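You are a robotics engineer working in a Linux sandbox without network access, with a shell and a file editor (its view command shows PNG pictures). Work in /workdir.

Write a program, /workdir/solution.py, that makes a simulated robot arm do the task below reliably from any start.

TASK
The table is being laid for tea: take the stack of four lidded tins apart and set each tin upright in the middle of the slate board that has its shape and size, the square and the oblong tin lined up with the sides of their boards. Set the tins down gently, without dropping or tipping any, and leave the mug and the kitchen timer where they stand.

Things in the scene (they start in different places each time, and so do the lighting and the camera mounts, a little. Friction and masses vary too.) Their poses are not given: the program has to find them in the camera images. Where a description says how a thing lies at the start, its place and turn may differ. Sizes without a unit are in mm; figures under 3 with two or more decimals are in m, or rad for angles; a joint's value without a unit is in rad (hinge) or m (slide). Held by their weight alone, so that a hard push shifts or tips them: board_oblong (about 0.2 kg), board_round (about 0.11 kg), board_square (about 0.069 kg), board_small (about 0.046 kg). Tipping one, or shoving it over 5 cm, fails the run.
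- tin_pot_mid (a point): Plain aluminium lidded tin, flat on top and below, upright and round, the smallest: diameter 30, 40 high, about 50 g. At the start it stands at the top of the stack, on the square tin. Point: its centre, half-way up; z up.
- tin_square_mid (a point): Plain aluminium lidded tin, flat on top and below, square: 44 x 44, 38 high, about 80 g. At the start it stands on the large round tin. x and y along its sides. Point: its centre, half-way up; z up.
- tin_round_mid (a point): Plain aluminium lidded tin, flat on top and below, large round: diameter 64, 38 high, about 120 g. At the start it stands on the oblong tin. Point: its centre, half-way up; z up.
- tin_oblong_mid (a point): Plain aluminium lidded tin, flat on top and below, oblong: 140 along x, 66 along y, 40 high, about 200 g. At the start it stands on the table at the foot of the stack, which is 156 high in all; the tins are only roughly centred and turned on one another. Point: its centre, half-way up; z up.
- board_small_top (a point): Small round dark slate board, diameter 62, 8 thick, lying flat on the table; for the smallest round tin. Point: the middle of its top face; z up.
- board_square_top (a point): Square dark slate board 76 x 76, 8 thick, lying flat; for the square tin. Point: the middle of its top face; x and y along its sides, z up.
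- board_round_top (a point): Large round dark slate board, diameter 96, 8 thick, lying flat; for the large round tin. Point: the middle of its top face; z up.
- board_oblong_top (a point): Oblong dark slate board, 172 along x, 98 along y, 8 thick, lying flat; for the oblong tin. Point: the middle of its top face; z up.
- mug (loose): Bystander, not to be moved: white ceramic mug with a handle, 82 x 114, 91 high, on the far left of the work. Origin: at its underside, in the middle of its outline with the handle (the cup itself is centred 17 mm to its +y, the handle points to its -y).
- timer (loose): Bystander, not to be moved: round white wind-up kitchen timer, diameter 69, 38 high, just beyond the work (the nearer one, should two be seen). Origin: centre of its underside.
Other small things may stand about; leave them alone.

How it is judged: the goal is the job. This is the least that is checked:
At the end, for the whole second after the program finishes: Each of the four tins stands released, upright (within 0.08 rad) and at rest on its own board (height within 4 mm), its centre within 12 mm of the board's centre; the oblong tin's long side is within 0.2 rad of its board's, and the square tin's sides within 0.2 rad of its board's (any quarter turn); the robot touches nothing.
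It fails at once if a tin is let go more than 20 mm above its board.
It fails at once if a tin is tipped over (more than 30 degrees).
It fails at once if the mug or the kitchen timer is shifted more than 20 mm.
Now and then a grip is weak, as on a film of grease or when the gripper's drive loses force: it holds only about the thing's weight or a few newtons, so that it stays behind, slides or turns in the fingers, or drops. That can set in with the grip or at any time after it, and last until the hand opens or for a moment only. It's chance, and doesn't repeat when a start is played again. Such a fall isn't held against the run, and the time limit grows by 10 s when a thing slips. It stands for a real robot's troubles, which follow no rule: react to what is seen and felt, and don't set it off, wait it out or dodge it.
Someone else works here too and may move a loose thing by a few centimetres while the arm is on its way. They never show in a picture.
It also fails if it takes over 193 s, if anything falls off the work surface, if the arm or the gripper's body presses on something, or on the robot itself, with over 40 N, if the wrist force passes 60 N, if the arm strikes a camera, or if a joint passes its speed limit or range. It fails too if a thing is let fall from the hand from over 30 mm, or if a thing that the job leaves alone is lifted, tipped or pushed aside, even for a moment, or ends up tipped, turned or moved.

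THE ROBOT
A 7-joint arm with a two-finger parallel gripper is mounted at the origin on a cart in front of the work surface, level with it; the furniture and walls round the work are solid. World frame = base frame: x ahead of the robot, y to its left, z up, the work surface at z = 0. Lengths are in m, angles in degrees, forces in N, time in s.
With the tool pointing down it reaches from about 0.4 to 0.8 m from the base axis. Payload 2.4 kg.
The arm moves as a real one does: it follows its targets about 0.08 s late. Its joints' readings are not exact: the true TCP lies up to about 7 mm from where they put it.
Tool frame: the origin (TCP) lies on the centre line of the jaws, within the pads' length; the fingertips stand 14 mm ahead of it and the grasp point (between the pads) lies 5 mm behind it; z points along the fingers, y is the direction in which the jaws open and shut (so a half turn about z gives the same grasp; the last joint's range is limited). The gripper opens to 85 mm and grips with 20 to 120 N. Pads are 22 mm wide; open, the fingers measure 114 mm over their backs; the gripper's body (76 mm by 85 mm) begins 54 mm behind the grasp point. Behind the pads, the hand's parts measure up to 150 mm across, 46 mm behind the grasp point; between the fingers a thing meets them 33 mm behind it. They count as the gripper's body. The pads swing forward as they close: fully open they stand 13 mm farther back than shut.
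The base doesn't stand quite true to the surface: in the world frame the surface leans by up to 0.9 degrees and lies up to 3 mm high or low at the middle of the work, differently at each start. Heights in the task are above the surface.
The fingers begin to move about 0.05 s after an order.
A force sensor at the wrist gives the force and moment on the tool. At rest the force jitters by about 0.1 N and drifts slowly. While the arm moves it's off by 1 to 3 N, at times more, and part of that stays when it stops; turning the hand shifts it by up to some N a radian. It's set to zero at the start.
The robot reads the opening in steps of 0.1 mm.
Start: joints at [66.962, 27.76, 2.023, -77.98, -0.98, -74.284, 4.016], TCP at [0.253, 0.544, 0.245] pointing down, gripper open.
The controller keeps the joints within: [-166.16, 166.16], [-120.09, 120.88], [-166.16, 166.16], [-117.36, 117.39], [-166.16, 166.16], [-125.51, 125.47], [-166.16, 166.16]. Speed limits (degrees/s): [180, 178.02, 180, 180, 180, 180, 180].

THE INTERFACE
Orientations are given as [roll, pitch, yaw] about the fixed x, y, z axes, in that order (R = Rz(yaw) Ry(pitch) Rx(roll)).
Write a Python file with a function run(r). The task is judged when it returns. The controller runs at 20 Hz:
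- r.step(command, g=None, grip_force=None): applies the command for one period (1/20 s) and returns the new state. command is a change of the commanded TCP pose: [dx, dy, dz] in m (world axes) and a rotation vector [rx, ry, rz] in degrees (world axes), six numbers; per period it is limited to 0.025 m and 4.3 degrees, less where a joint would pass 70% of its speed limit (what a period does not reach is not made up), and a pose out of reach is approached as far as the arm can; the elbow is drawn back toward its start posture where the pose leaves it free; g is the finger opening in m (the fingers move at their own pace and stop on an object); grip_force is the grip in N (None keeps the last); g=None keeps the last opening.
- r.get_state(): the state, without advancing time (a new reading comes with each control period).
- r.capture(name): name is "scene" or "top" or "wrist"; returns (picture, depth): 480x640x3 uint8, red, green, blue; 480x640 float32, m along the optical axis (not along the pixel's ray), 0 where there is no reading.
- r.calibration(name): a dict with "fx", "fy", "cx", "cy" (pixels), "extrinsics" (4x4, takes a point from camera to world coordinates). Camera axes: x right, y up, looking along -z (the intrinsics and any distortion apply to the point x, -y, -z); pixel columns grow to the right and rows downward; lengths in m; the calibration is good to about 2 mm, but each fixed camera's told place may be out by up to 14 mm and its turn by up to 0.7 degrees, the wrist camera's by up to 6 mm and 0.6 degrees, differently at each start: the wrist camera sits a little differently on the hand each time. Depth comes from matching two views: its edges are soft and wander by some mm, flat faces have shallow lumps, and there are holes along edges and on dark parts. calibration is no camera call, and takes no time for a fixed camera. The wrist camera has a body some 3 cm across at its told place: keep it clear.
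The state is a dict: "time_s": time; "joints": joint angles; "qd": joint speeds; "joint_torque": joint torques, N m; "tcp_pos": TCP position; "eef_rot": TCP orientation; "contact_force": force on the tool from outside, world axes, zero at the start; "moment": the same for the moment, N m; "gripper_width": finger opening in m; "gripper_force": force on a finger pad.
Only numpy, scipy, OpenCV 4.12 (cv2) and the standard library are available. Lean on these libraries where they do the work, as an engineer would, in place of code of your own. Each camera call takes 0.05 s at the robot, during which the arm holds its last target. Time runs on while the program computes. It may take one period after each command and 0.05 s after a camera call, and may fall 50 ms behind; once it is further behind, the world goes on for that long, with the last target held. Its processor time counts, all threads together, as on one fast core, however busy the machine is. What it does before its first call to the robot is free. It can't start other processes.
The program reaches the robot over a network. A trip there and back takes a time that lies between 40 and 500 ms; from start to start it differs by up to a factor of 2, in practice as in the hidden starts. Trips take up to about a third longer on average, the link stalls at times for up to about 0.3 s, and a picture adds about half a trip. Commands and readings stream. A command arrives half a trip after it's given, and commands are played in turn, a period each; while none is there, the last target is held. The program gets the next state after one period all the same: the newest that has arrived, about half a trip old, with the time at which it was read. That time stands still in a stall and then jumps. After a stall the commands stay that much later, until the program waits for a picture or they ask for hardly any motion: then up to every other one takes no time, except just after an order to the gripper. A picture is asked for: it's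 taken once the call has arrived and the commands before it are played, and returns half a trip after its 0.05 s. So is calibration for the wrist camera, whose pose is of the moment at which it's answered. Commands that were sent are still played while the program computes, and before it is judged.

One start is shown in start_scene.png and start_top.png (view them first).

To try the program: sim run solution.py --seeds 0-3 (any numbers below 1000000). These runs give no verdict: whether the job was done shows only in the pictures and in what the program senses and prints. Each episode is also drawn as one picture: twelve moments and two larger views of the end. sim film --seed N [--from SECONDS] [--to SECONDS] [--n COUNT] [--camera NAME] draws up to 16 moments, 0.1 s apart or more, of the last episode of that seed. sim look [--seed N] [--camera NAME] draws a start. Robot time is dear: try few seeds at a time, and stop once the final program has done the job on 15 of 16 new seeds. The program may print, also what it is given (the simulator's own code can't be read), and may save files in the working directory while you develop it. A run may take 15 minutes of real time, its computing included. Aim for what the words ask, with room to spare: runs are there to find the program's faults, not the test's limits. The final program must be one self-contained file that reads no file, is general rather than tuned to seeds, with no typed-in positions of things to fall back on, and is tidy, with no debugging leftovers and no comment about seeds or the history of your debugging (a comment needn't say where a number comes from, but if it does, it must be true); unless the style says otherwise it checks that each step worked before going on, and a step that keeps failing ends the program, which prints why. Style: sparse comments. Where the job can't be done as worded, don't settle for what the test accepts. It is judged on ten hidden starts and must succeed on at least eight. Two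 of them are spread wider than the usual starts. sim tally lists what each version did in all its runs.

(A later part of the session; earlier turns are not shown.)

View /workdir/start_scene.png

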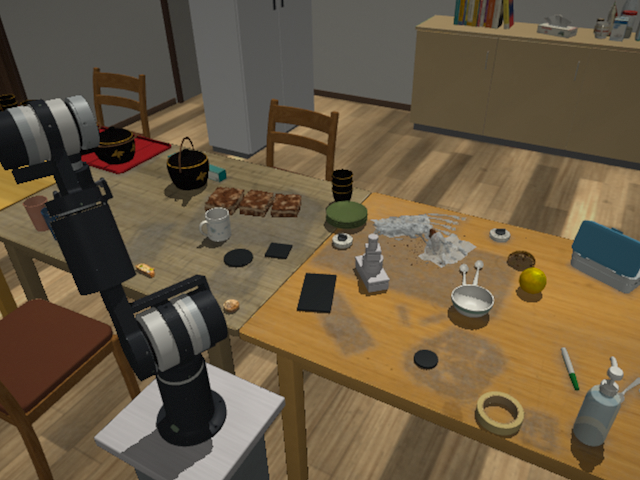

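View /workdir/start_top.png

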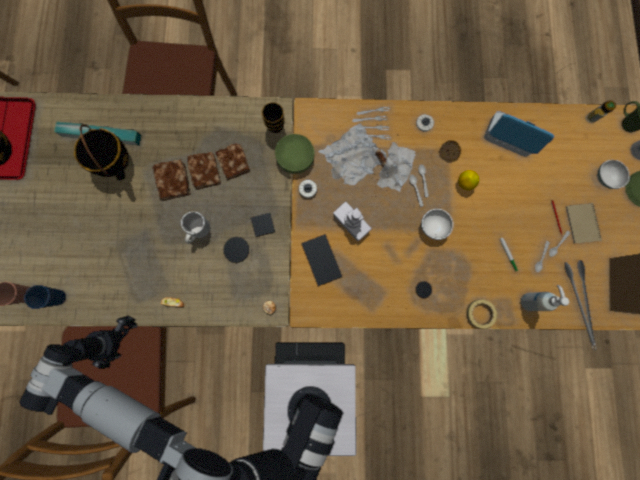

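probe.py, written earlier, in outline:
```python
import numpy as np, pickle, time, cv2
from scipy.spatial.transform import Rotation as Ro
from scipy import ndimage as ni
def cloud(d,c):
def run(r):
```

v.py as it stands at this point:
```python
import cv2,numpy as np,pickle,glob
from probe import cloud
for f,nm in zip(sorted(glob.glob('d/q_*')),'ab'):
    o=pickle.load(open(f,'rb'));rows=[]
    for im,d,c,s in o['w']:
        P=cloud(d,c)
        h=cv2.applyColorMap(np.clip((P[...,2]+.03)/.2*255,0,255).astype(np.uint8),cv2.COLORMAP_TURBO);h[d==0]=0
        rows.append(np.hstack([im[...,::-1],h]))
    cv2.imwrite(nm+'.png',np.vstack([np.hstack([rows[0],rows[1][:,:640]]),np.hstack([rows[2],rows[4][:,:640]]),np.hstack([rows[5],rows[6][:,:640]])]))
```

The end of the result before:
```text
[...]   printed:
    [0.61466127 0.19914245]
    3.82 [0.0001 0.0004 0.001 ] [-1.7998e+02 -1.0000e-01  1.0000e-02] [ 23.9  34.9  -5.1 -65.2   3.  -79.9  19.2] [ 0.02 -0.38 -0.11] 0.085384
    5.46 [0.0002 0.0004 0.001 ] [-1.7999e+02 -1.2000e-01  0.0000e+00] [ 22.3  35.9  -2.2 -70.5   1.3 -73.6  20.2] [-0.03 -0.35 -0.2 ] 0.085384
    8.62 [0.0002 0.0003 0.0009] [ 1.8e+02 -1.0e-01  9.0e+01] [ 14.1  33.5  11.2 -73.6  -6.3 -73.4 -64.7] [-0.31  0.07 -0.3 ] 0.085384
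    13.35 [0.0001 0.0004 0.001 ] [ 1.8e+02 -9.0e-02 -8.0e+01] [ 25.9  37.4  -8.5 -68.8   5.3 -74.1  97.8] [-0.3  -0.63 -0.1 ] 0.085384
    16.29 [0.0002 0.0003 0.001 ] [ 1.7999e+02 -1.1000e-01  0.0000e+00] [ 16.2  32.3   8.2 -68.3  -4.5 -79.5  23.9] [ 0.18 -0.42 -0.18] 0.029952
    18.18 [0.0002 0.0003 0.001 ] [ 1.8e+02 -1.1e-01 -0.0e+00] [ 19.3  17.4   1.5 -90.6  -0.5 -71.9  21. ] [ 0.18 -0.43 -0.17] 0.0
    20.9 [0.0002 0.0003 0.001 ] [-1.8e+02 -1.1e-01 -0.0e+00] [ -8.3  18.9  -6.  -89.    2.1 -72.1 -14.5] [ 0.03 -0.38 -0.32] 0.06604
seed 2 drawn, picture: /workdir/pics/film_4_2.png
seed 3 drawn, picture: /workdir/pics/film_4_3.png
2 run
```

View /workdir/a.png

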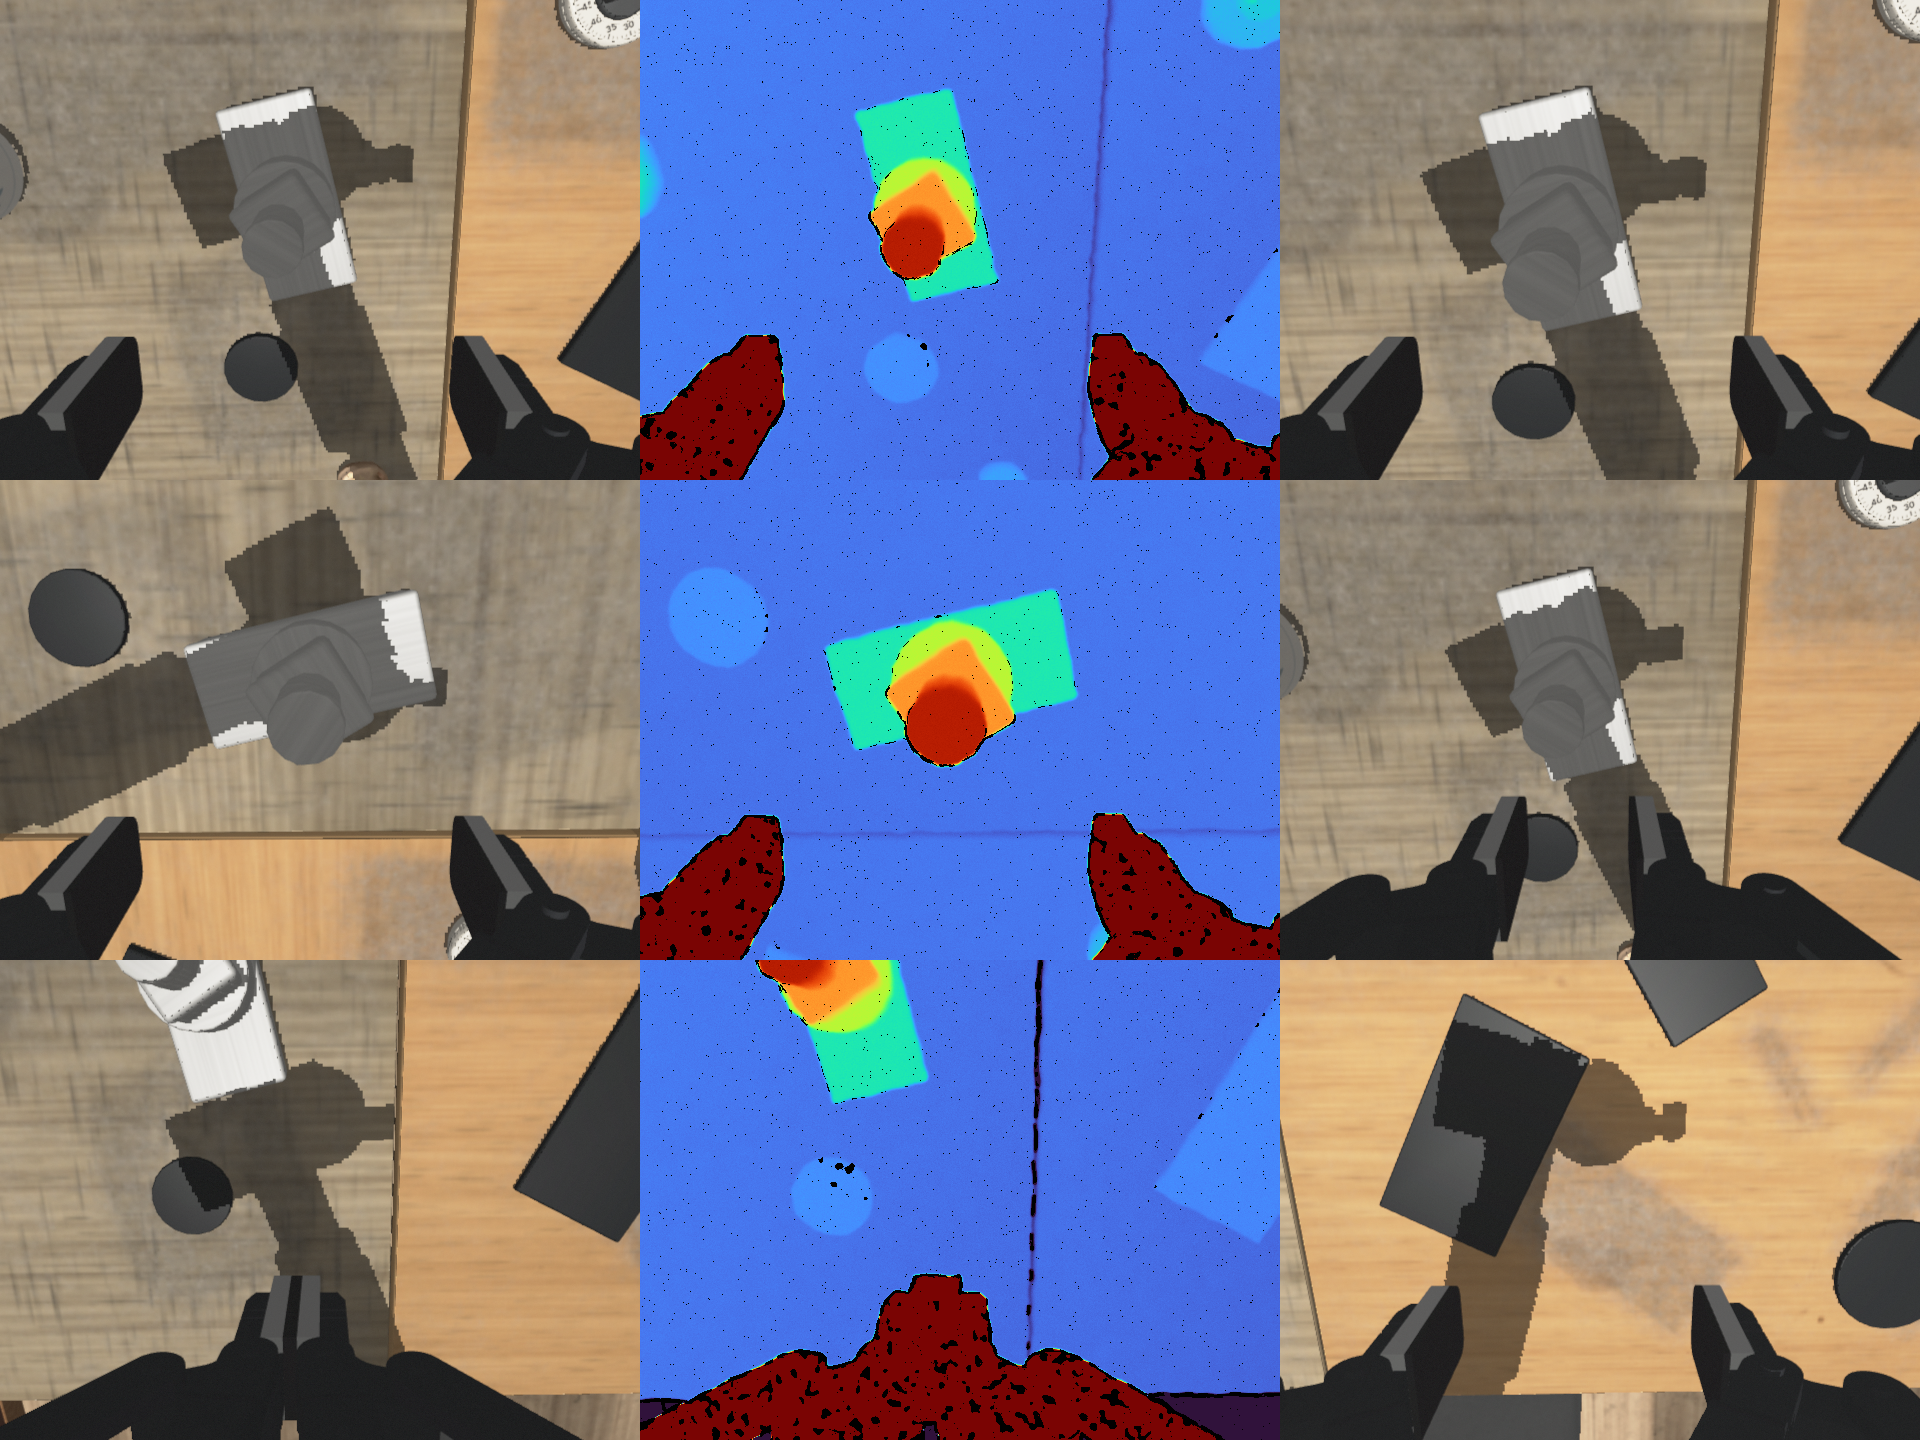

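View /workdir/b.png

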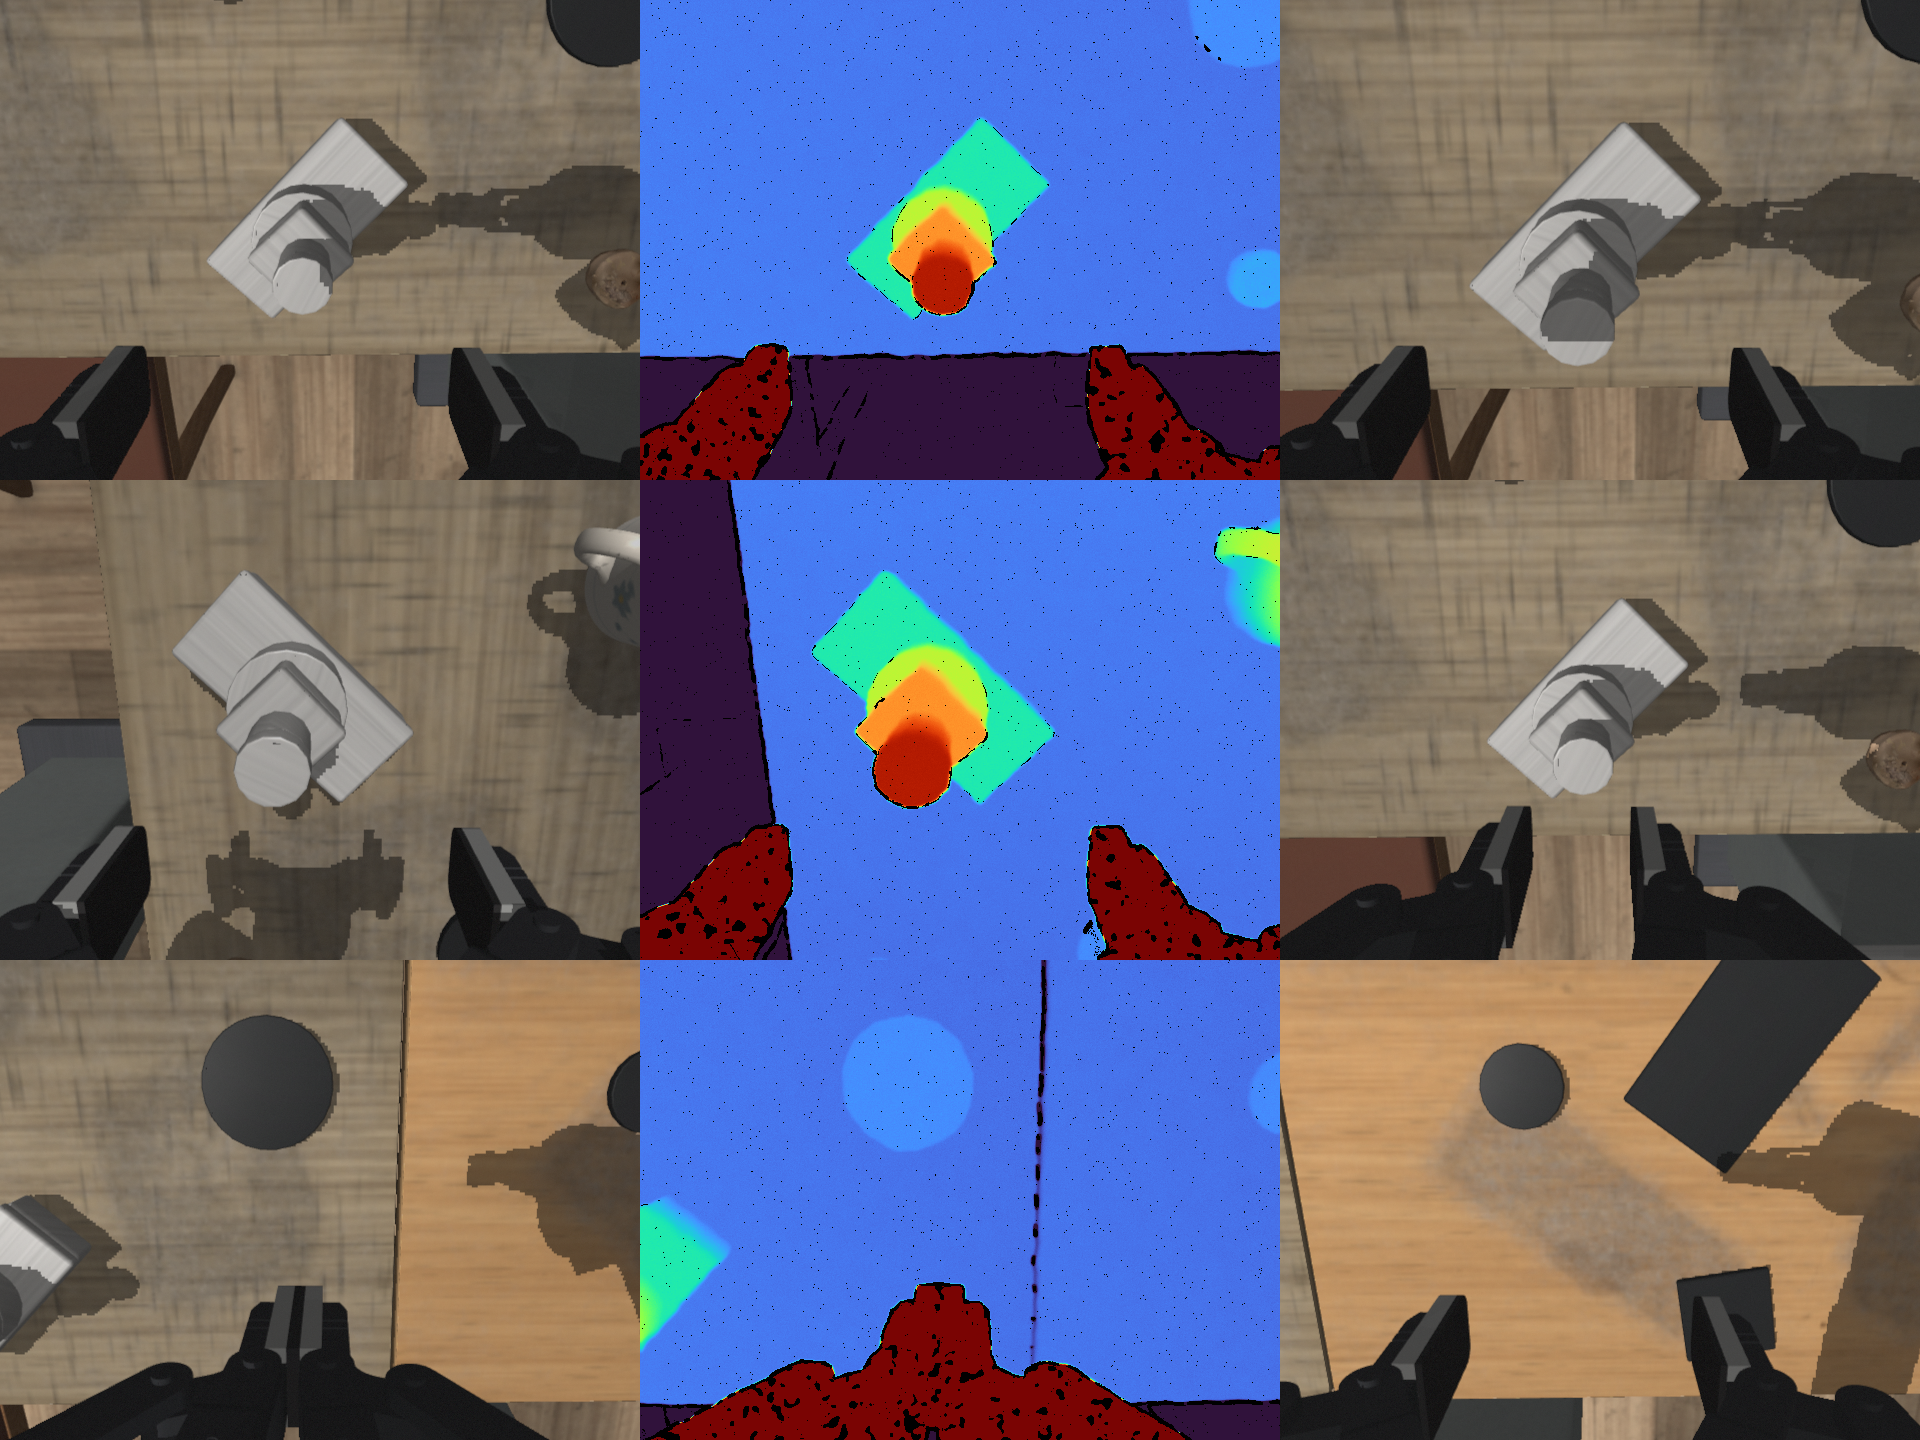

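```bash
cd /workdir; cat > an.py <<'E'
import cv2,numpy as np,pickle,glob
from probe import *
np.set_printoptions(precision=2,suppress=True,linewidth=150)
for f in sorted(glob.glob('d/q_*')):
    o=pickle.load(open(f,'rb'));print(f)
    for im,d,c,s in o['w']:
        P=cloud(d,c); m=(d>0)&(abs(P[...,2])<.02); Q=P[m][::20]; A=np.c_[Q[:,:2]-s['tcp_pos'][:2],np.ones(len(Q))]; k=np.ones(len(Q),bool)
        for t in (.005,.003,.002,.002):
            pl=np.linalg.lstsq(A[k],Q[k,2],rcond=None)[0]; e=Q[:,2]-A@pl; k=abs(e)<t
        H=P[...,2]-(P[...,:2]-s['tcp_pos'][:2])@pl[:2]-pl[2]
        R=Ro.from_euler('xyz',s['eef_rot'],degrees=True).as_matrix()
        print('plane',np.degrees(pl[:2]),round(pl[2]*1e3,2),'sd',round(e[k].std()*1e3,2),'cam',(c['extrinsics'][:3,3]-s['tcp_pos'])@R*1e3)
        for h in (.156,.116,.04,.008):
            m=(d>0)&(abs(H-h)<.003); m=ni.binary_opening(ni.binary_closing(m))
            l,n=ni.label(m)
            if n and m.sum()>300:
                mm=(l==np.argmax(np.bincount(l[m])))&(d>0); (x,y),(a,b),t=cv2.minAreaRect((P[mm][:,:2]*1e3).astype(np.float32))
                print('   ',h,np.array([np.median(H[mm])*1e3,H[mm].std()*1e3,x,y,a,b,t]))
        T=(P-s['tcp_pos'])@R*1e3; m=(d>0)&(T[...,2]<25)&(T[...,2]>-20)
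        for sg in (1,-1):
            F=T[m&(T[...,1]*sg>0)]
            print('    finger',np.percentile(F,[2,50,98],axis=0).T.ravel())
im,d,c,s=o['w'][5]; P=cloud(d,c);R=Ro.from_euler('xyz',s['eef_rot'],degrees=True).as_matrix()
ims=[]
for f in sorted(glob.glob('d/q_*')):
  o=pickle.load(open(f,'rb'));row=[]
  for i in (5,4,6):
    im,d,c,s=o['w'][i]; P=cloud(d,c);R=Ro.from_euler('xyz',s['eef_rot'],degrees=True).as_matrix();T=((P-s['tcp_pos'])@R*1e3)[d>0];T=T[(T[:,2]<30)]
    I=np.zeros((800,600,3),np.uint8)
    for a,oy in((0,150),(2,600)):
        u=(T[:,1]*6+300).astype(int);v=(T[:,a]*6+oy).astype(int);k=(u>=0)&(u<600)&(v>=0)&(v<800)&(T[:,2]>-40);I[v[k],u[k]]=255;I[oy]=(0,0,255)
    I[:,300]=(0,0,255);row.append(I)
  ims.append(np.hstack(row))
cv2.imwrite('a.png',np.vstack(ims))
E
python3 an.py
```

View /workdir/a.png

```text
d/q_199.pkl
plane [0.35 0.58] -1.4 sd 0.84 cam [  71.38    8.88 -128.06]
    0.156 [155.83   0.82 615.23 216.02  26.74  28.96  75.05]
    0.116 [115.89   0.99 615.15 214.36  42.78  42.54  32.43]
    0.04 [ 40.09   0.89 650.13 224.62  63.86  65.02  12.93]
    0.008 [  8.75   1.   494.36 -34.45 135.56  63.76   9.88]
    finger [-17.23   5.14  10.45  43.14  44.05  62.98 -19.73 -13.02  15.43]
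    finger [-19.76   2.81  10.42 -61.7  -42.12 -41.31 -19.74 -12.64  11.34]
plane [0.33 0.56] -1.58 sd 0.81 cam [  71.38    8.87 -128.06]
    0.156 [155.93   0.78 614.97 215.46  29.38  28.65   0.06]
    0.116 [115.92   0.97 615.89 213.8   42.71  42.85  33.35]
    0.04 [ 40.13   0.83 649.31 223.4   65.58  64.68  13.44]
    0.008 [  8.34   0.9  464.48 244.05  60.95  62.69  52.6 ]
    finger [-20.36   4.84  10.52  43.02  43.99  72.24 -19.77 -12.4   16.06]
    finger [-18.46   3.06  10.43 -66.7  -42.23 -41.33 -19.78 -12.32   9.48]
plane [0.19 0.09] -1.46 sd 0.81 cam [  71.39    8.87 -128.07]
    0.156 [156.08   0.78 616.35 215.18  28.48  27.95  50.88]
    0.116 [116.1    0.97 616.8  213.58  42.88  43.05  32.4 ]
    0.04 [ 40.28   0.84 652.64 222.43  61.72  65.37  13.69]
    0.008 [  8.45   0.91 465.69 242.25  61.48  61.34  51.11]
    finger [-16.25   5.43  10.6   43.1   43.98  62.01 -19.74 -12.84  10.45]
    finger [-21.49   2.76  10.34 -63.89 -42.13 -41.36 -19.74 -12.69  12.24]
plane [0.67 0.63] -1.88 sd 0.77 cam [  71.38    8.87 -128.07]
    0.156 [156.17   0.82 615.34 216.39  27.77  29.32  10.86]
    0.116 [116.1    0.96 616.33 214.92  43.44  42.81  30.66]
    0.04 [ 40.34   0.86 615.56 216.75 138.92  65.77  13.37]
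    0.008 [  8.33   0.9  465.83 245.75  61.68  61.63  23.87]
    finger [-20.9    5.56  10.59  43.1   44.28  71.18 -19.78 -13.05  13.49]
    finger [-18.37   3.22  10.39 -64.96 -42.21 -41.25 -19.77 -12.26  14.13]
plane [0.29 0.55] -1.22 sd 0.84 cam [  71.38    8.87 -128.07]
    0.156 [155.8    0.8  614.91 215.63  27.23  28.09  84.63]
    0.116 [115.86   0.99 614.94 213.67  43.62  42.81  33.85]
    0.04 [ 40.09   0.88 650.93 224.44  61.98  64.8   12.79]
    0.008 [  8.6    0.99 494.48 -34.32 134.19  63.75   9.65]
    finger [-15.57   8.52  10.54  15.64  20.13  38.69 -19.5   -8.5   14.88]
    finger [-18.81   6.21  10.42 -43.55 -16.53 -13.92 -19.58  -8.03  15.51]
plane [0.33 0.47] -2.6 sd 0.83 cam [  71.38    8.87 -128.09]
    0.156 [155.89   0.92 603.9  214.73  24.9    8.23  89.78]
    0.116 [115.84   1.05 603.04 207.1   19.38  43.04  25.88]
    0.04 [ 40.04   0.91 582.27 207.23  73.98  65.29  14.56]
    0.008 [  8.52   0.92 516.3  -84.44 102.81 157.81  62.88]
    finger [-13.1    9.07  10.46   0.23   6.78  25.64 -19.42  -8.45  11.36]
    finger [-18.81   7.96  10.57 -48.23  -5.98  -0.22 -19.48  -8.02  15.4 ]
plane [0.52 0.84] -3.1 sd 0.78 cam [  71.39    8.87 -128.06]
    0.008 [  8.47   0.89 511.58 -64.97  99.44 174.56  63.1 ]
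    finger [-15.29   5.95  10.51  33.28  35.36  54.45 -19.62 -10.42  13.57]
    finger [-22.14   5.51  10.49 -51.1  -32.8  -31.8  -19.66 -10.9   12.43]
d/q_391.pkl
plane [-0.21  0.37] -0.66 sd 0.78 cam [  71.38    8.87 -128.06]
    0.156 [156.2    0.84 392.5  393.95  27.63  28.88  65.24]
    0.116 [116.17   1.04 392.55 396.37  42.78  42.62  43.27]
    0.04 [ 40.41   0.92 394.   397.06  65.79 137.94  46.07]
    0.008 [  8.52   0.91 520.41 196.48  42.58  66.37   0.13]
    finger [-23.54   0.78   5.45  43.48  45.07  65.8  -19.68 -11.6   12.07]
    finger [-20.86  -0.96   5.81 -60.34 -41.57 -40.74 -19.65 -11.06  11.83]
plane [-0.26  0.33] -0.89 sd 0.73 cam [  71.39    8.86 -128.08]
    0.156 [156.2    0.81 392.08 393.52  29.48  27.33   0.18]
    0.116 [116.2    1.02 392.21 395.89  43.81  42.91  44.24]
    0.04 [ 40.39   0.87 393.91 396.9   65.55 138.43  46.03]
    0.008 [  8.35   0.97 516.9  209.8   39.46  31.6    9.43]
    finger [-25.41   0.73   5.39  43.53  44.9   63.85 -19.62 -11.21  15.76]
    finger [-22.17  -0.44   5.84 -58.07 -41.58 -40.79 -19.69 -11.2   10.06]
plane [-0.03  0.63] -0.55 sd 0.72 cam [  71.39    8.87 -128.07]
    0.156 [156.22   0.78 399.34 389.9   29.43  27.52  80.05]
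    0.116 [116.19   0.96 399.75 392.9   43.58  44.1   43.12]
    0.04 [ 40.42   0.87 402.09 393.19  65.64 138.38  45.86]
    0.008 [  8.45   0.94 518.5  191.22  35.75  18.22  77.96]
    finger [-22.53   0.68   5.47  43.58  44.96  62.12 -19.67 -11.55  13.59]
    finger [-20.24  -0.57   5.88 -61.28 -41.62 -40.77 -19.64 -11.1    8.86]
plane [-0.55  0.54] -0.89 sd 0.73 cam [  71.38    8.87 -128.06]
    0.156 [156.18   0.8  395.05 400.95  28.21  29.08  18.65]
    0.116 [116.16   1.03 395.09 402.95  43.03  43.13  42.7 ]
    0.04 [ 40.39   0.84 422.84 378.45  64.65  64.6   45.49]
    0.008 [  8.25   1.85 589.04 450.97  16.52  59.88  34.63]
    finger [-22.9    0.54   5.47  43.54  45.16  68.53 -19.65 -12.05  11.52]
    finger [-20.31  -0.23   5.86 -58.1  -41.55 -40.76 -19.69 -10.96   8.91]
plane [-0.24  0.34] -0.57 sd 0.77 cam [  71.38    8.87 -128.07]
    0.156 [156.15   0.82 392.4  393.4   27.91  28.92  62.45]
    0.116 [116.23   1.03 392.14 395.54  42.56  43.46  42.81]
    0.04 [ 40.39   0.91 393.94 396.91  65.21 138.67  45.63]
    0.008 [  8.43   0.91 520.51 196.53  42.65  66.16   0.1 ]
    finger [-21.52   3.33   5.6   16.28  20.99  53.94 -19.51  -7.43  16.02]
    finger [-21.75   1.7    5.69 -42.22 -16.14 -13.25 -19.54  -6.53  17.27]
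plane [-0.2   0.26] -2.15 sd 0.82 cam [  71.39    8.87 -128.07]
    0.04 [ 40.61   1.04 418.96 372.28  62.07  74.19  46.71]
    0.008 [  8.01   0.88 549.2  184.04  94.93  94.97  26.12]
    finger [-18.22   4.59   5.75   0.27   7.12  34.57 -19.32  -6.81  13.06]
    finger [-21.94   3.63   5.88 -47.93  -5.18  -0.22 -19.37  -6.36  15.7 ]
plane [0.01 0.64] -4.37 sd 0.8 cam [  71.38    8.87 -128.07]
    0.008 [   8.38    0.89  579.37 -261.22   99.86  173.45   54.61]
    finger [-21.38   1.2    5.63  34.02  36.87  56.74 -19.6   -8.53  13.41]
    finger [-22.23   1.05   5.81 -55.8  -32.24 -31.32 -19.56  -9.14  13.34]
```

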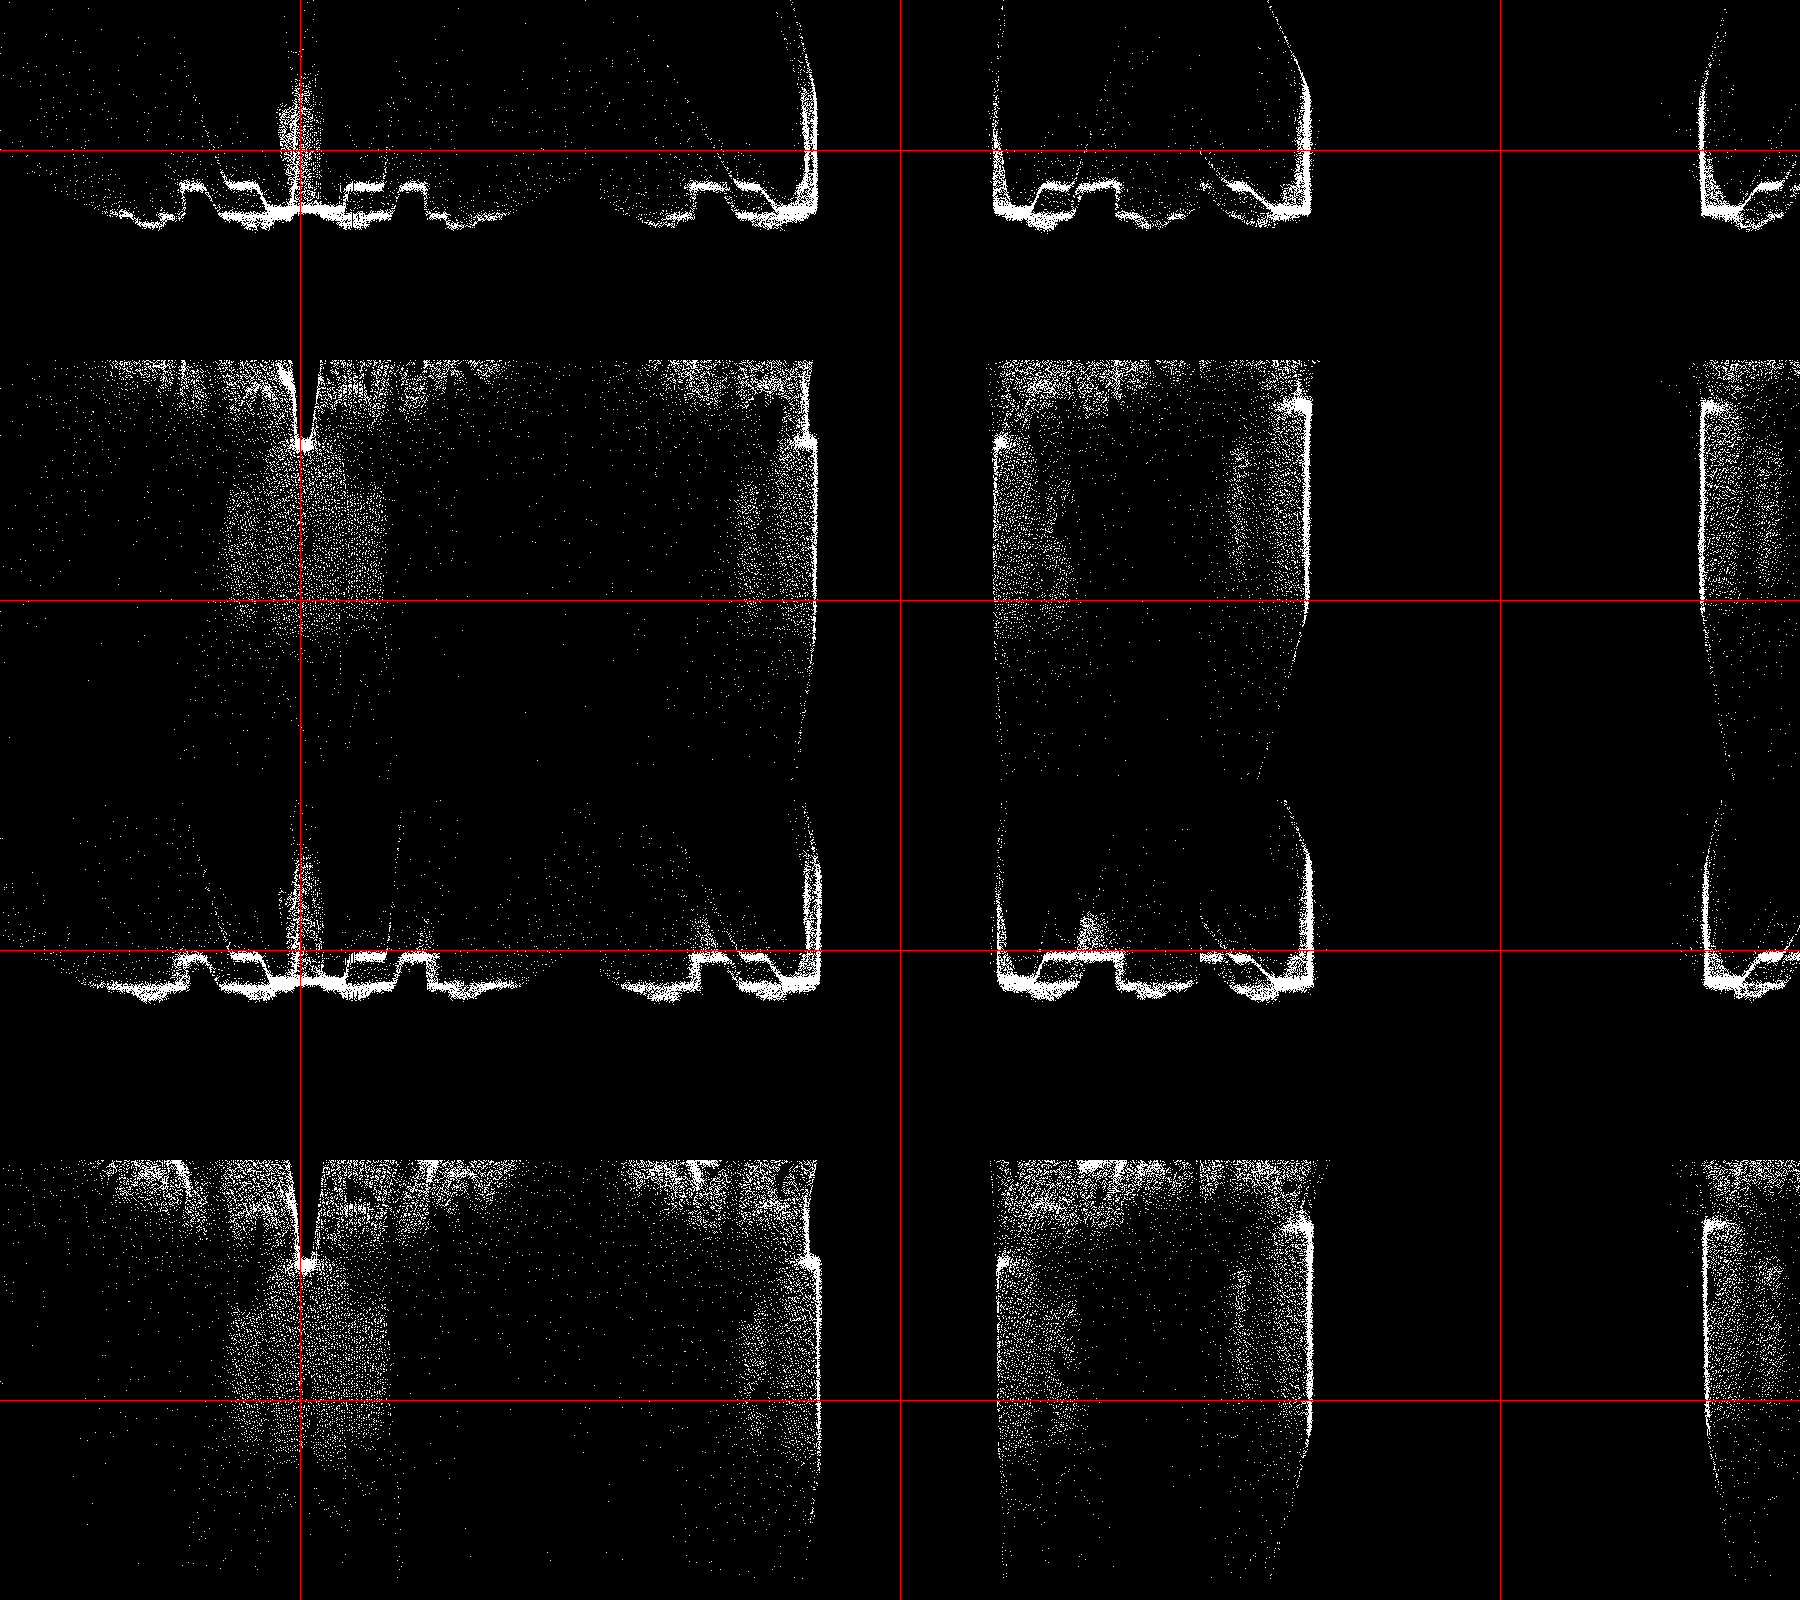

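```bash
cd /workdir; for s in 8 9 10 11; do sim look --seed $s --camera top; done; ls pics; cat > v.py <<'E'
import cv2,numpy as np,pickle,glob
from probe import *
out=[]
for f in sorted(glob.glob('pics/look_*')):
    im=cv2.GaussianBlur(cv2.imread(f)[120:340,150:500].astype(np.float32),(0,0),.7)+1
    ch=(im[...,2]-im[...,0])/im.sum(-1); v=im[...,2]
    rel=v/cv2.medianBlur(v.astype(np.uint8),81)
    out.append(np.hstack([cv2.applyColorMap(np.clip((ch+.1)/.3*255,0,255).astype(np.uint8),cv2.COLORMAP_TURBO),cv2.applyColorMap(np.clip(rel*255,0,255).astype(np.uint8),cv2.COLORMAP_TURBO)]))
cv2.imwrite('a.png',np.vstack([np.hstack(out[i:i+2]) for i in range(0,12,2)]))
for f in sorted(glob.glob('d/q_*')):
  o=pickle.load(open(f,'rb'))
  for i in range(7):
    im,d,c,s=o['w'][i]; P=cloud(d,c);R=Ro.from_euler('xyz',s['eef_rot'],degrees=True).as_matrix();T=((P-s['tcp_pos'])@R*1e3)[d>0];T=T[(T[:,2]<20)]
    w=s['gripper_width']*500
    k=(abs(abs(T[:,1])-w)<9)&(T[:,2]>-25)&(T[:,2]<-5)
    x=np.percentile(T[k,0],90); k2=k&(T[:,0]<x-4)&(T[:,0]>x-18); y=(np.median(T[k2&(T[:,1]>0),1]),np.median(T[k2&(T[:,1]<0),1]))
    a=abs(T[:,1]-np.mean(y))-w
    k3=(a>1.5)&(a<5)&(T[:,0]<x-2)&(T[:,0]>x-8)&(T[:,2]>-50)&(T[:,2]<-15)
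    print(round(w*2),round(x,1),np.round(y,1),k3.sum(),np.percentile(T[k3,2],[10,30,50,70,90]).round(1) if k3.any() else 0)
  L=o['log']; print([(round(s['time_s'],2),round(s['gripper_width']*1e3)) for s in L if 15.8<s['time_s']<19][::2])
E
python3 v.py
```

View /workdir/a.png

```text
picture: /workdir/pics/look_9.png
picture: /workdir/pics/look_10.png
picture: /workdir/pics/look_11.png
picture: /workdir/pics/look_12.png
film_4_2.png
film_4_3.png
look_1.png
look_10.png
look_11.png
look_12.png
look_2.png
look_3.png
look_4.png
look_5.png
look_6.png
look_7.png
look_8.png
look_9.png
85 10.2 [ 43.5 -41.8] 366 [-40.5 -39.6 -39.1 -38.7 -38.1]
85 10.3 [ 43.3 -41.8] 382 [-40.6 -39.5 -39.1 -38.7 -38.3]
85 10.2 [ 43.4 -41.9] 334 [-40.4 -39.5 -39.1 -38.6 -38.2]
85 10.3 [ 43.4 -41.8] 380 [-40.4 -39.5 -39.1 -38.7 -38.2]
30 10.4 [ 15.9 -14.1] 345 [-32.1 -29.6 -27.8 -26.6 -25.9]
0 10.4 [ 8.3 -8. ] 354 [-47.1 -41.1 -37.1 -34.4 -26.3]
66 10.2 [ 33.6 -32.3] 348 [-34.4 -33.1 -32.6 -32.2 -31.6]
[(16.34, 30), (16.44, 30), (16.54, 28), (16.63, 14), (16.74, 0), (16.83, 0), (16.93, 0), (17.04, 0), (17.14, 0), (17.24, 0), (17.33, 0), (17.44, 0), (17.53, 0), (17.64, 0), (18.27, 0), (18.39, 0), (18.49, 11), (18.59, 26), (18.68, 40), (18.79, 56), (18.89, 66), (18.99, 66)]
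85 5.4 [ 43.9 -41.3] 342 [-36.9 -36.1 -35.6 -35.3 -34.9]
85 5.4 [ 43.8 -41.3] 349 [-37.2 -36.2 -35.8 -35.3 -35. ]
85 5.5 [ 43.9 -41.3] 343 [-37.  -36.1 -35.7 -35.3 -34.9]
85 5.5 [ 43.9 -41.3] 378 [-37.3 -36.3 -35.8 -35.4 -34.8]
30 5.4 [ 16.5 -13.8] 295 [-31.1 -27.4 -24.6 -23.3 -22.5]
0 5.5 [ 1.1 -6.9] 440 [-32.9 -29.8 -24.3 -22.8 -21.9]
66 5.5 [ 34.2 -31.7] 283 [-31.3 -30.  -29.3 -29.  -28.4]
[(15.85, 30), (15.96, 29), (16.06, 15), (16.14, 3), (16.25, 0), (16.34, 0), (16.45, 0), (16.55, 0), (16.65, 0), (16.75, 0), (16.79, 0), (16.94, 0), (17.05, 0), (17.15, 0), (17.24, 0), (17.35, 0), (17.45, 0), (17.55, 0), (17.64, 0), (18.52, 0), (18.61, 0), (18.71, 5), (18.81, 20), (18.91, 35), (18.97, 43), (18.97, 43)]
```

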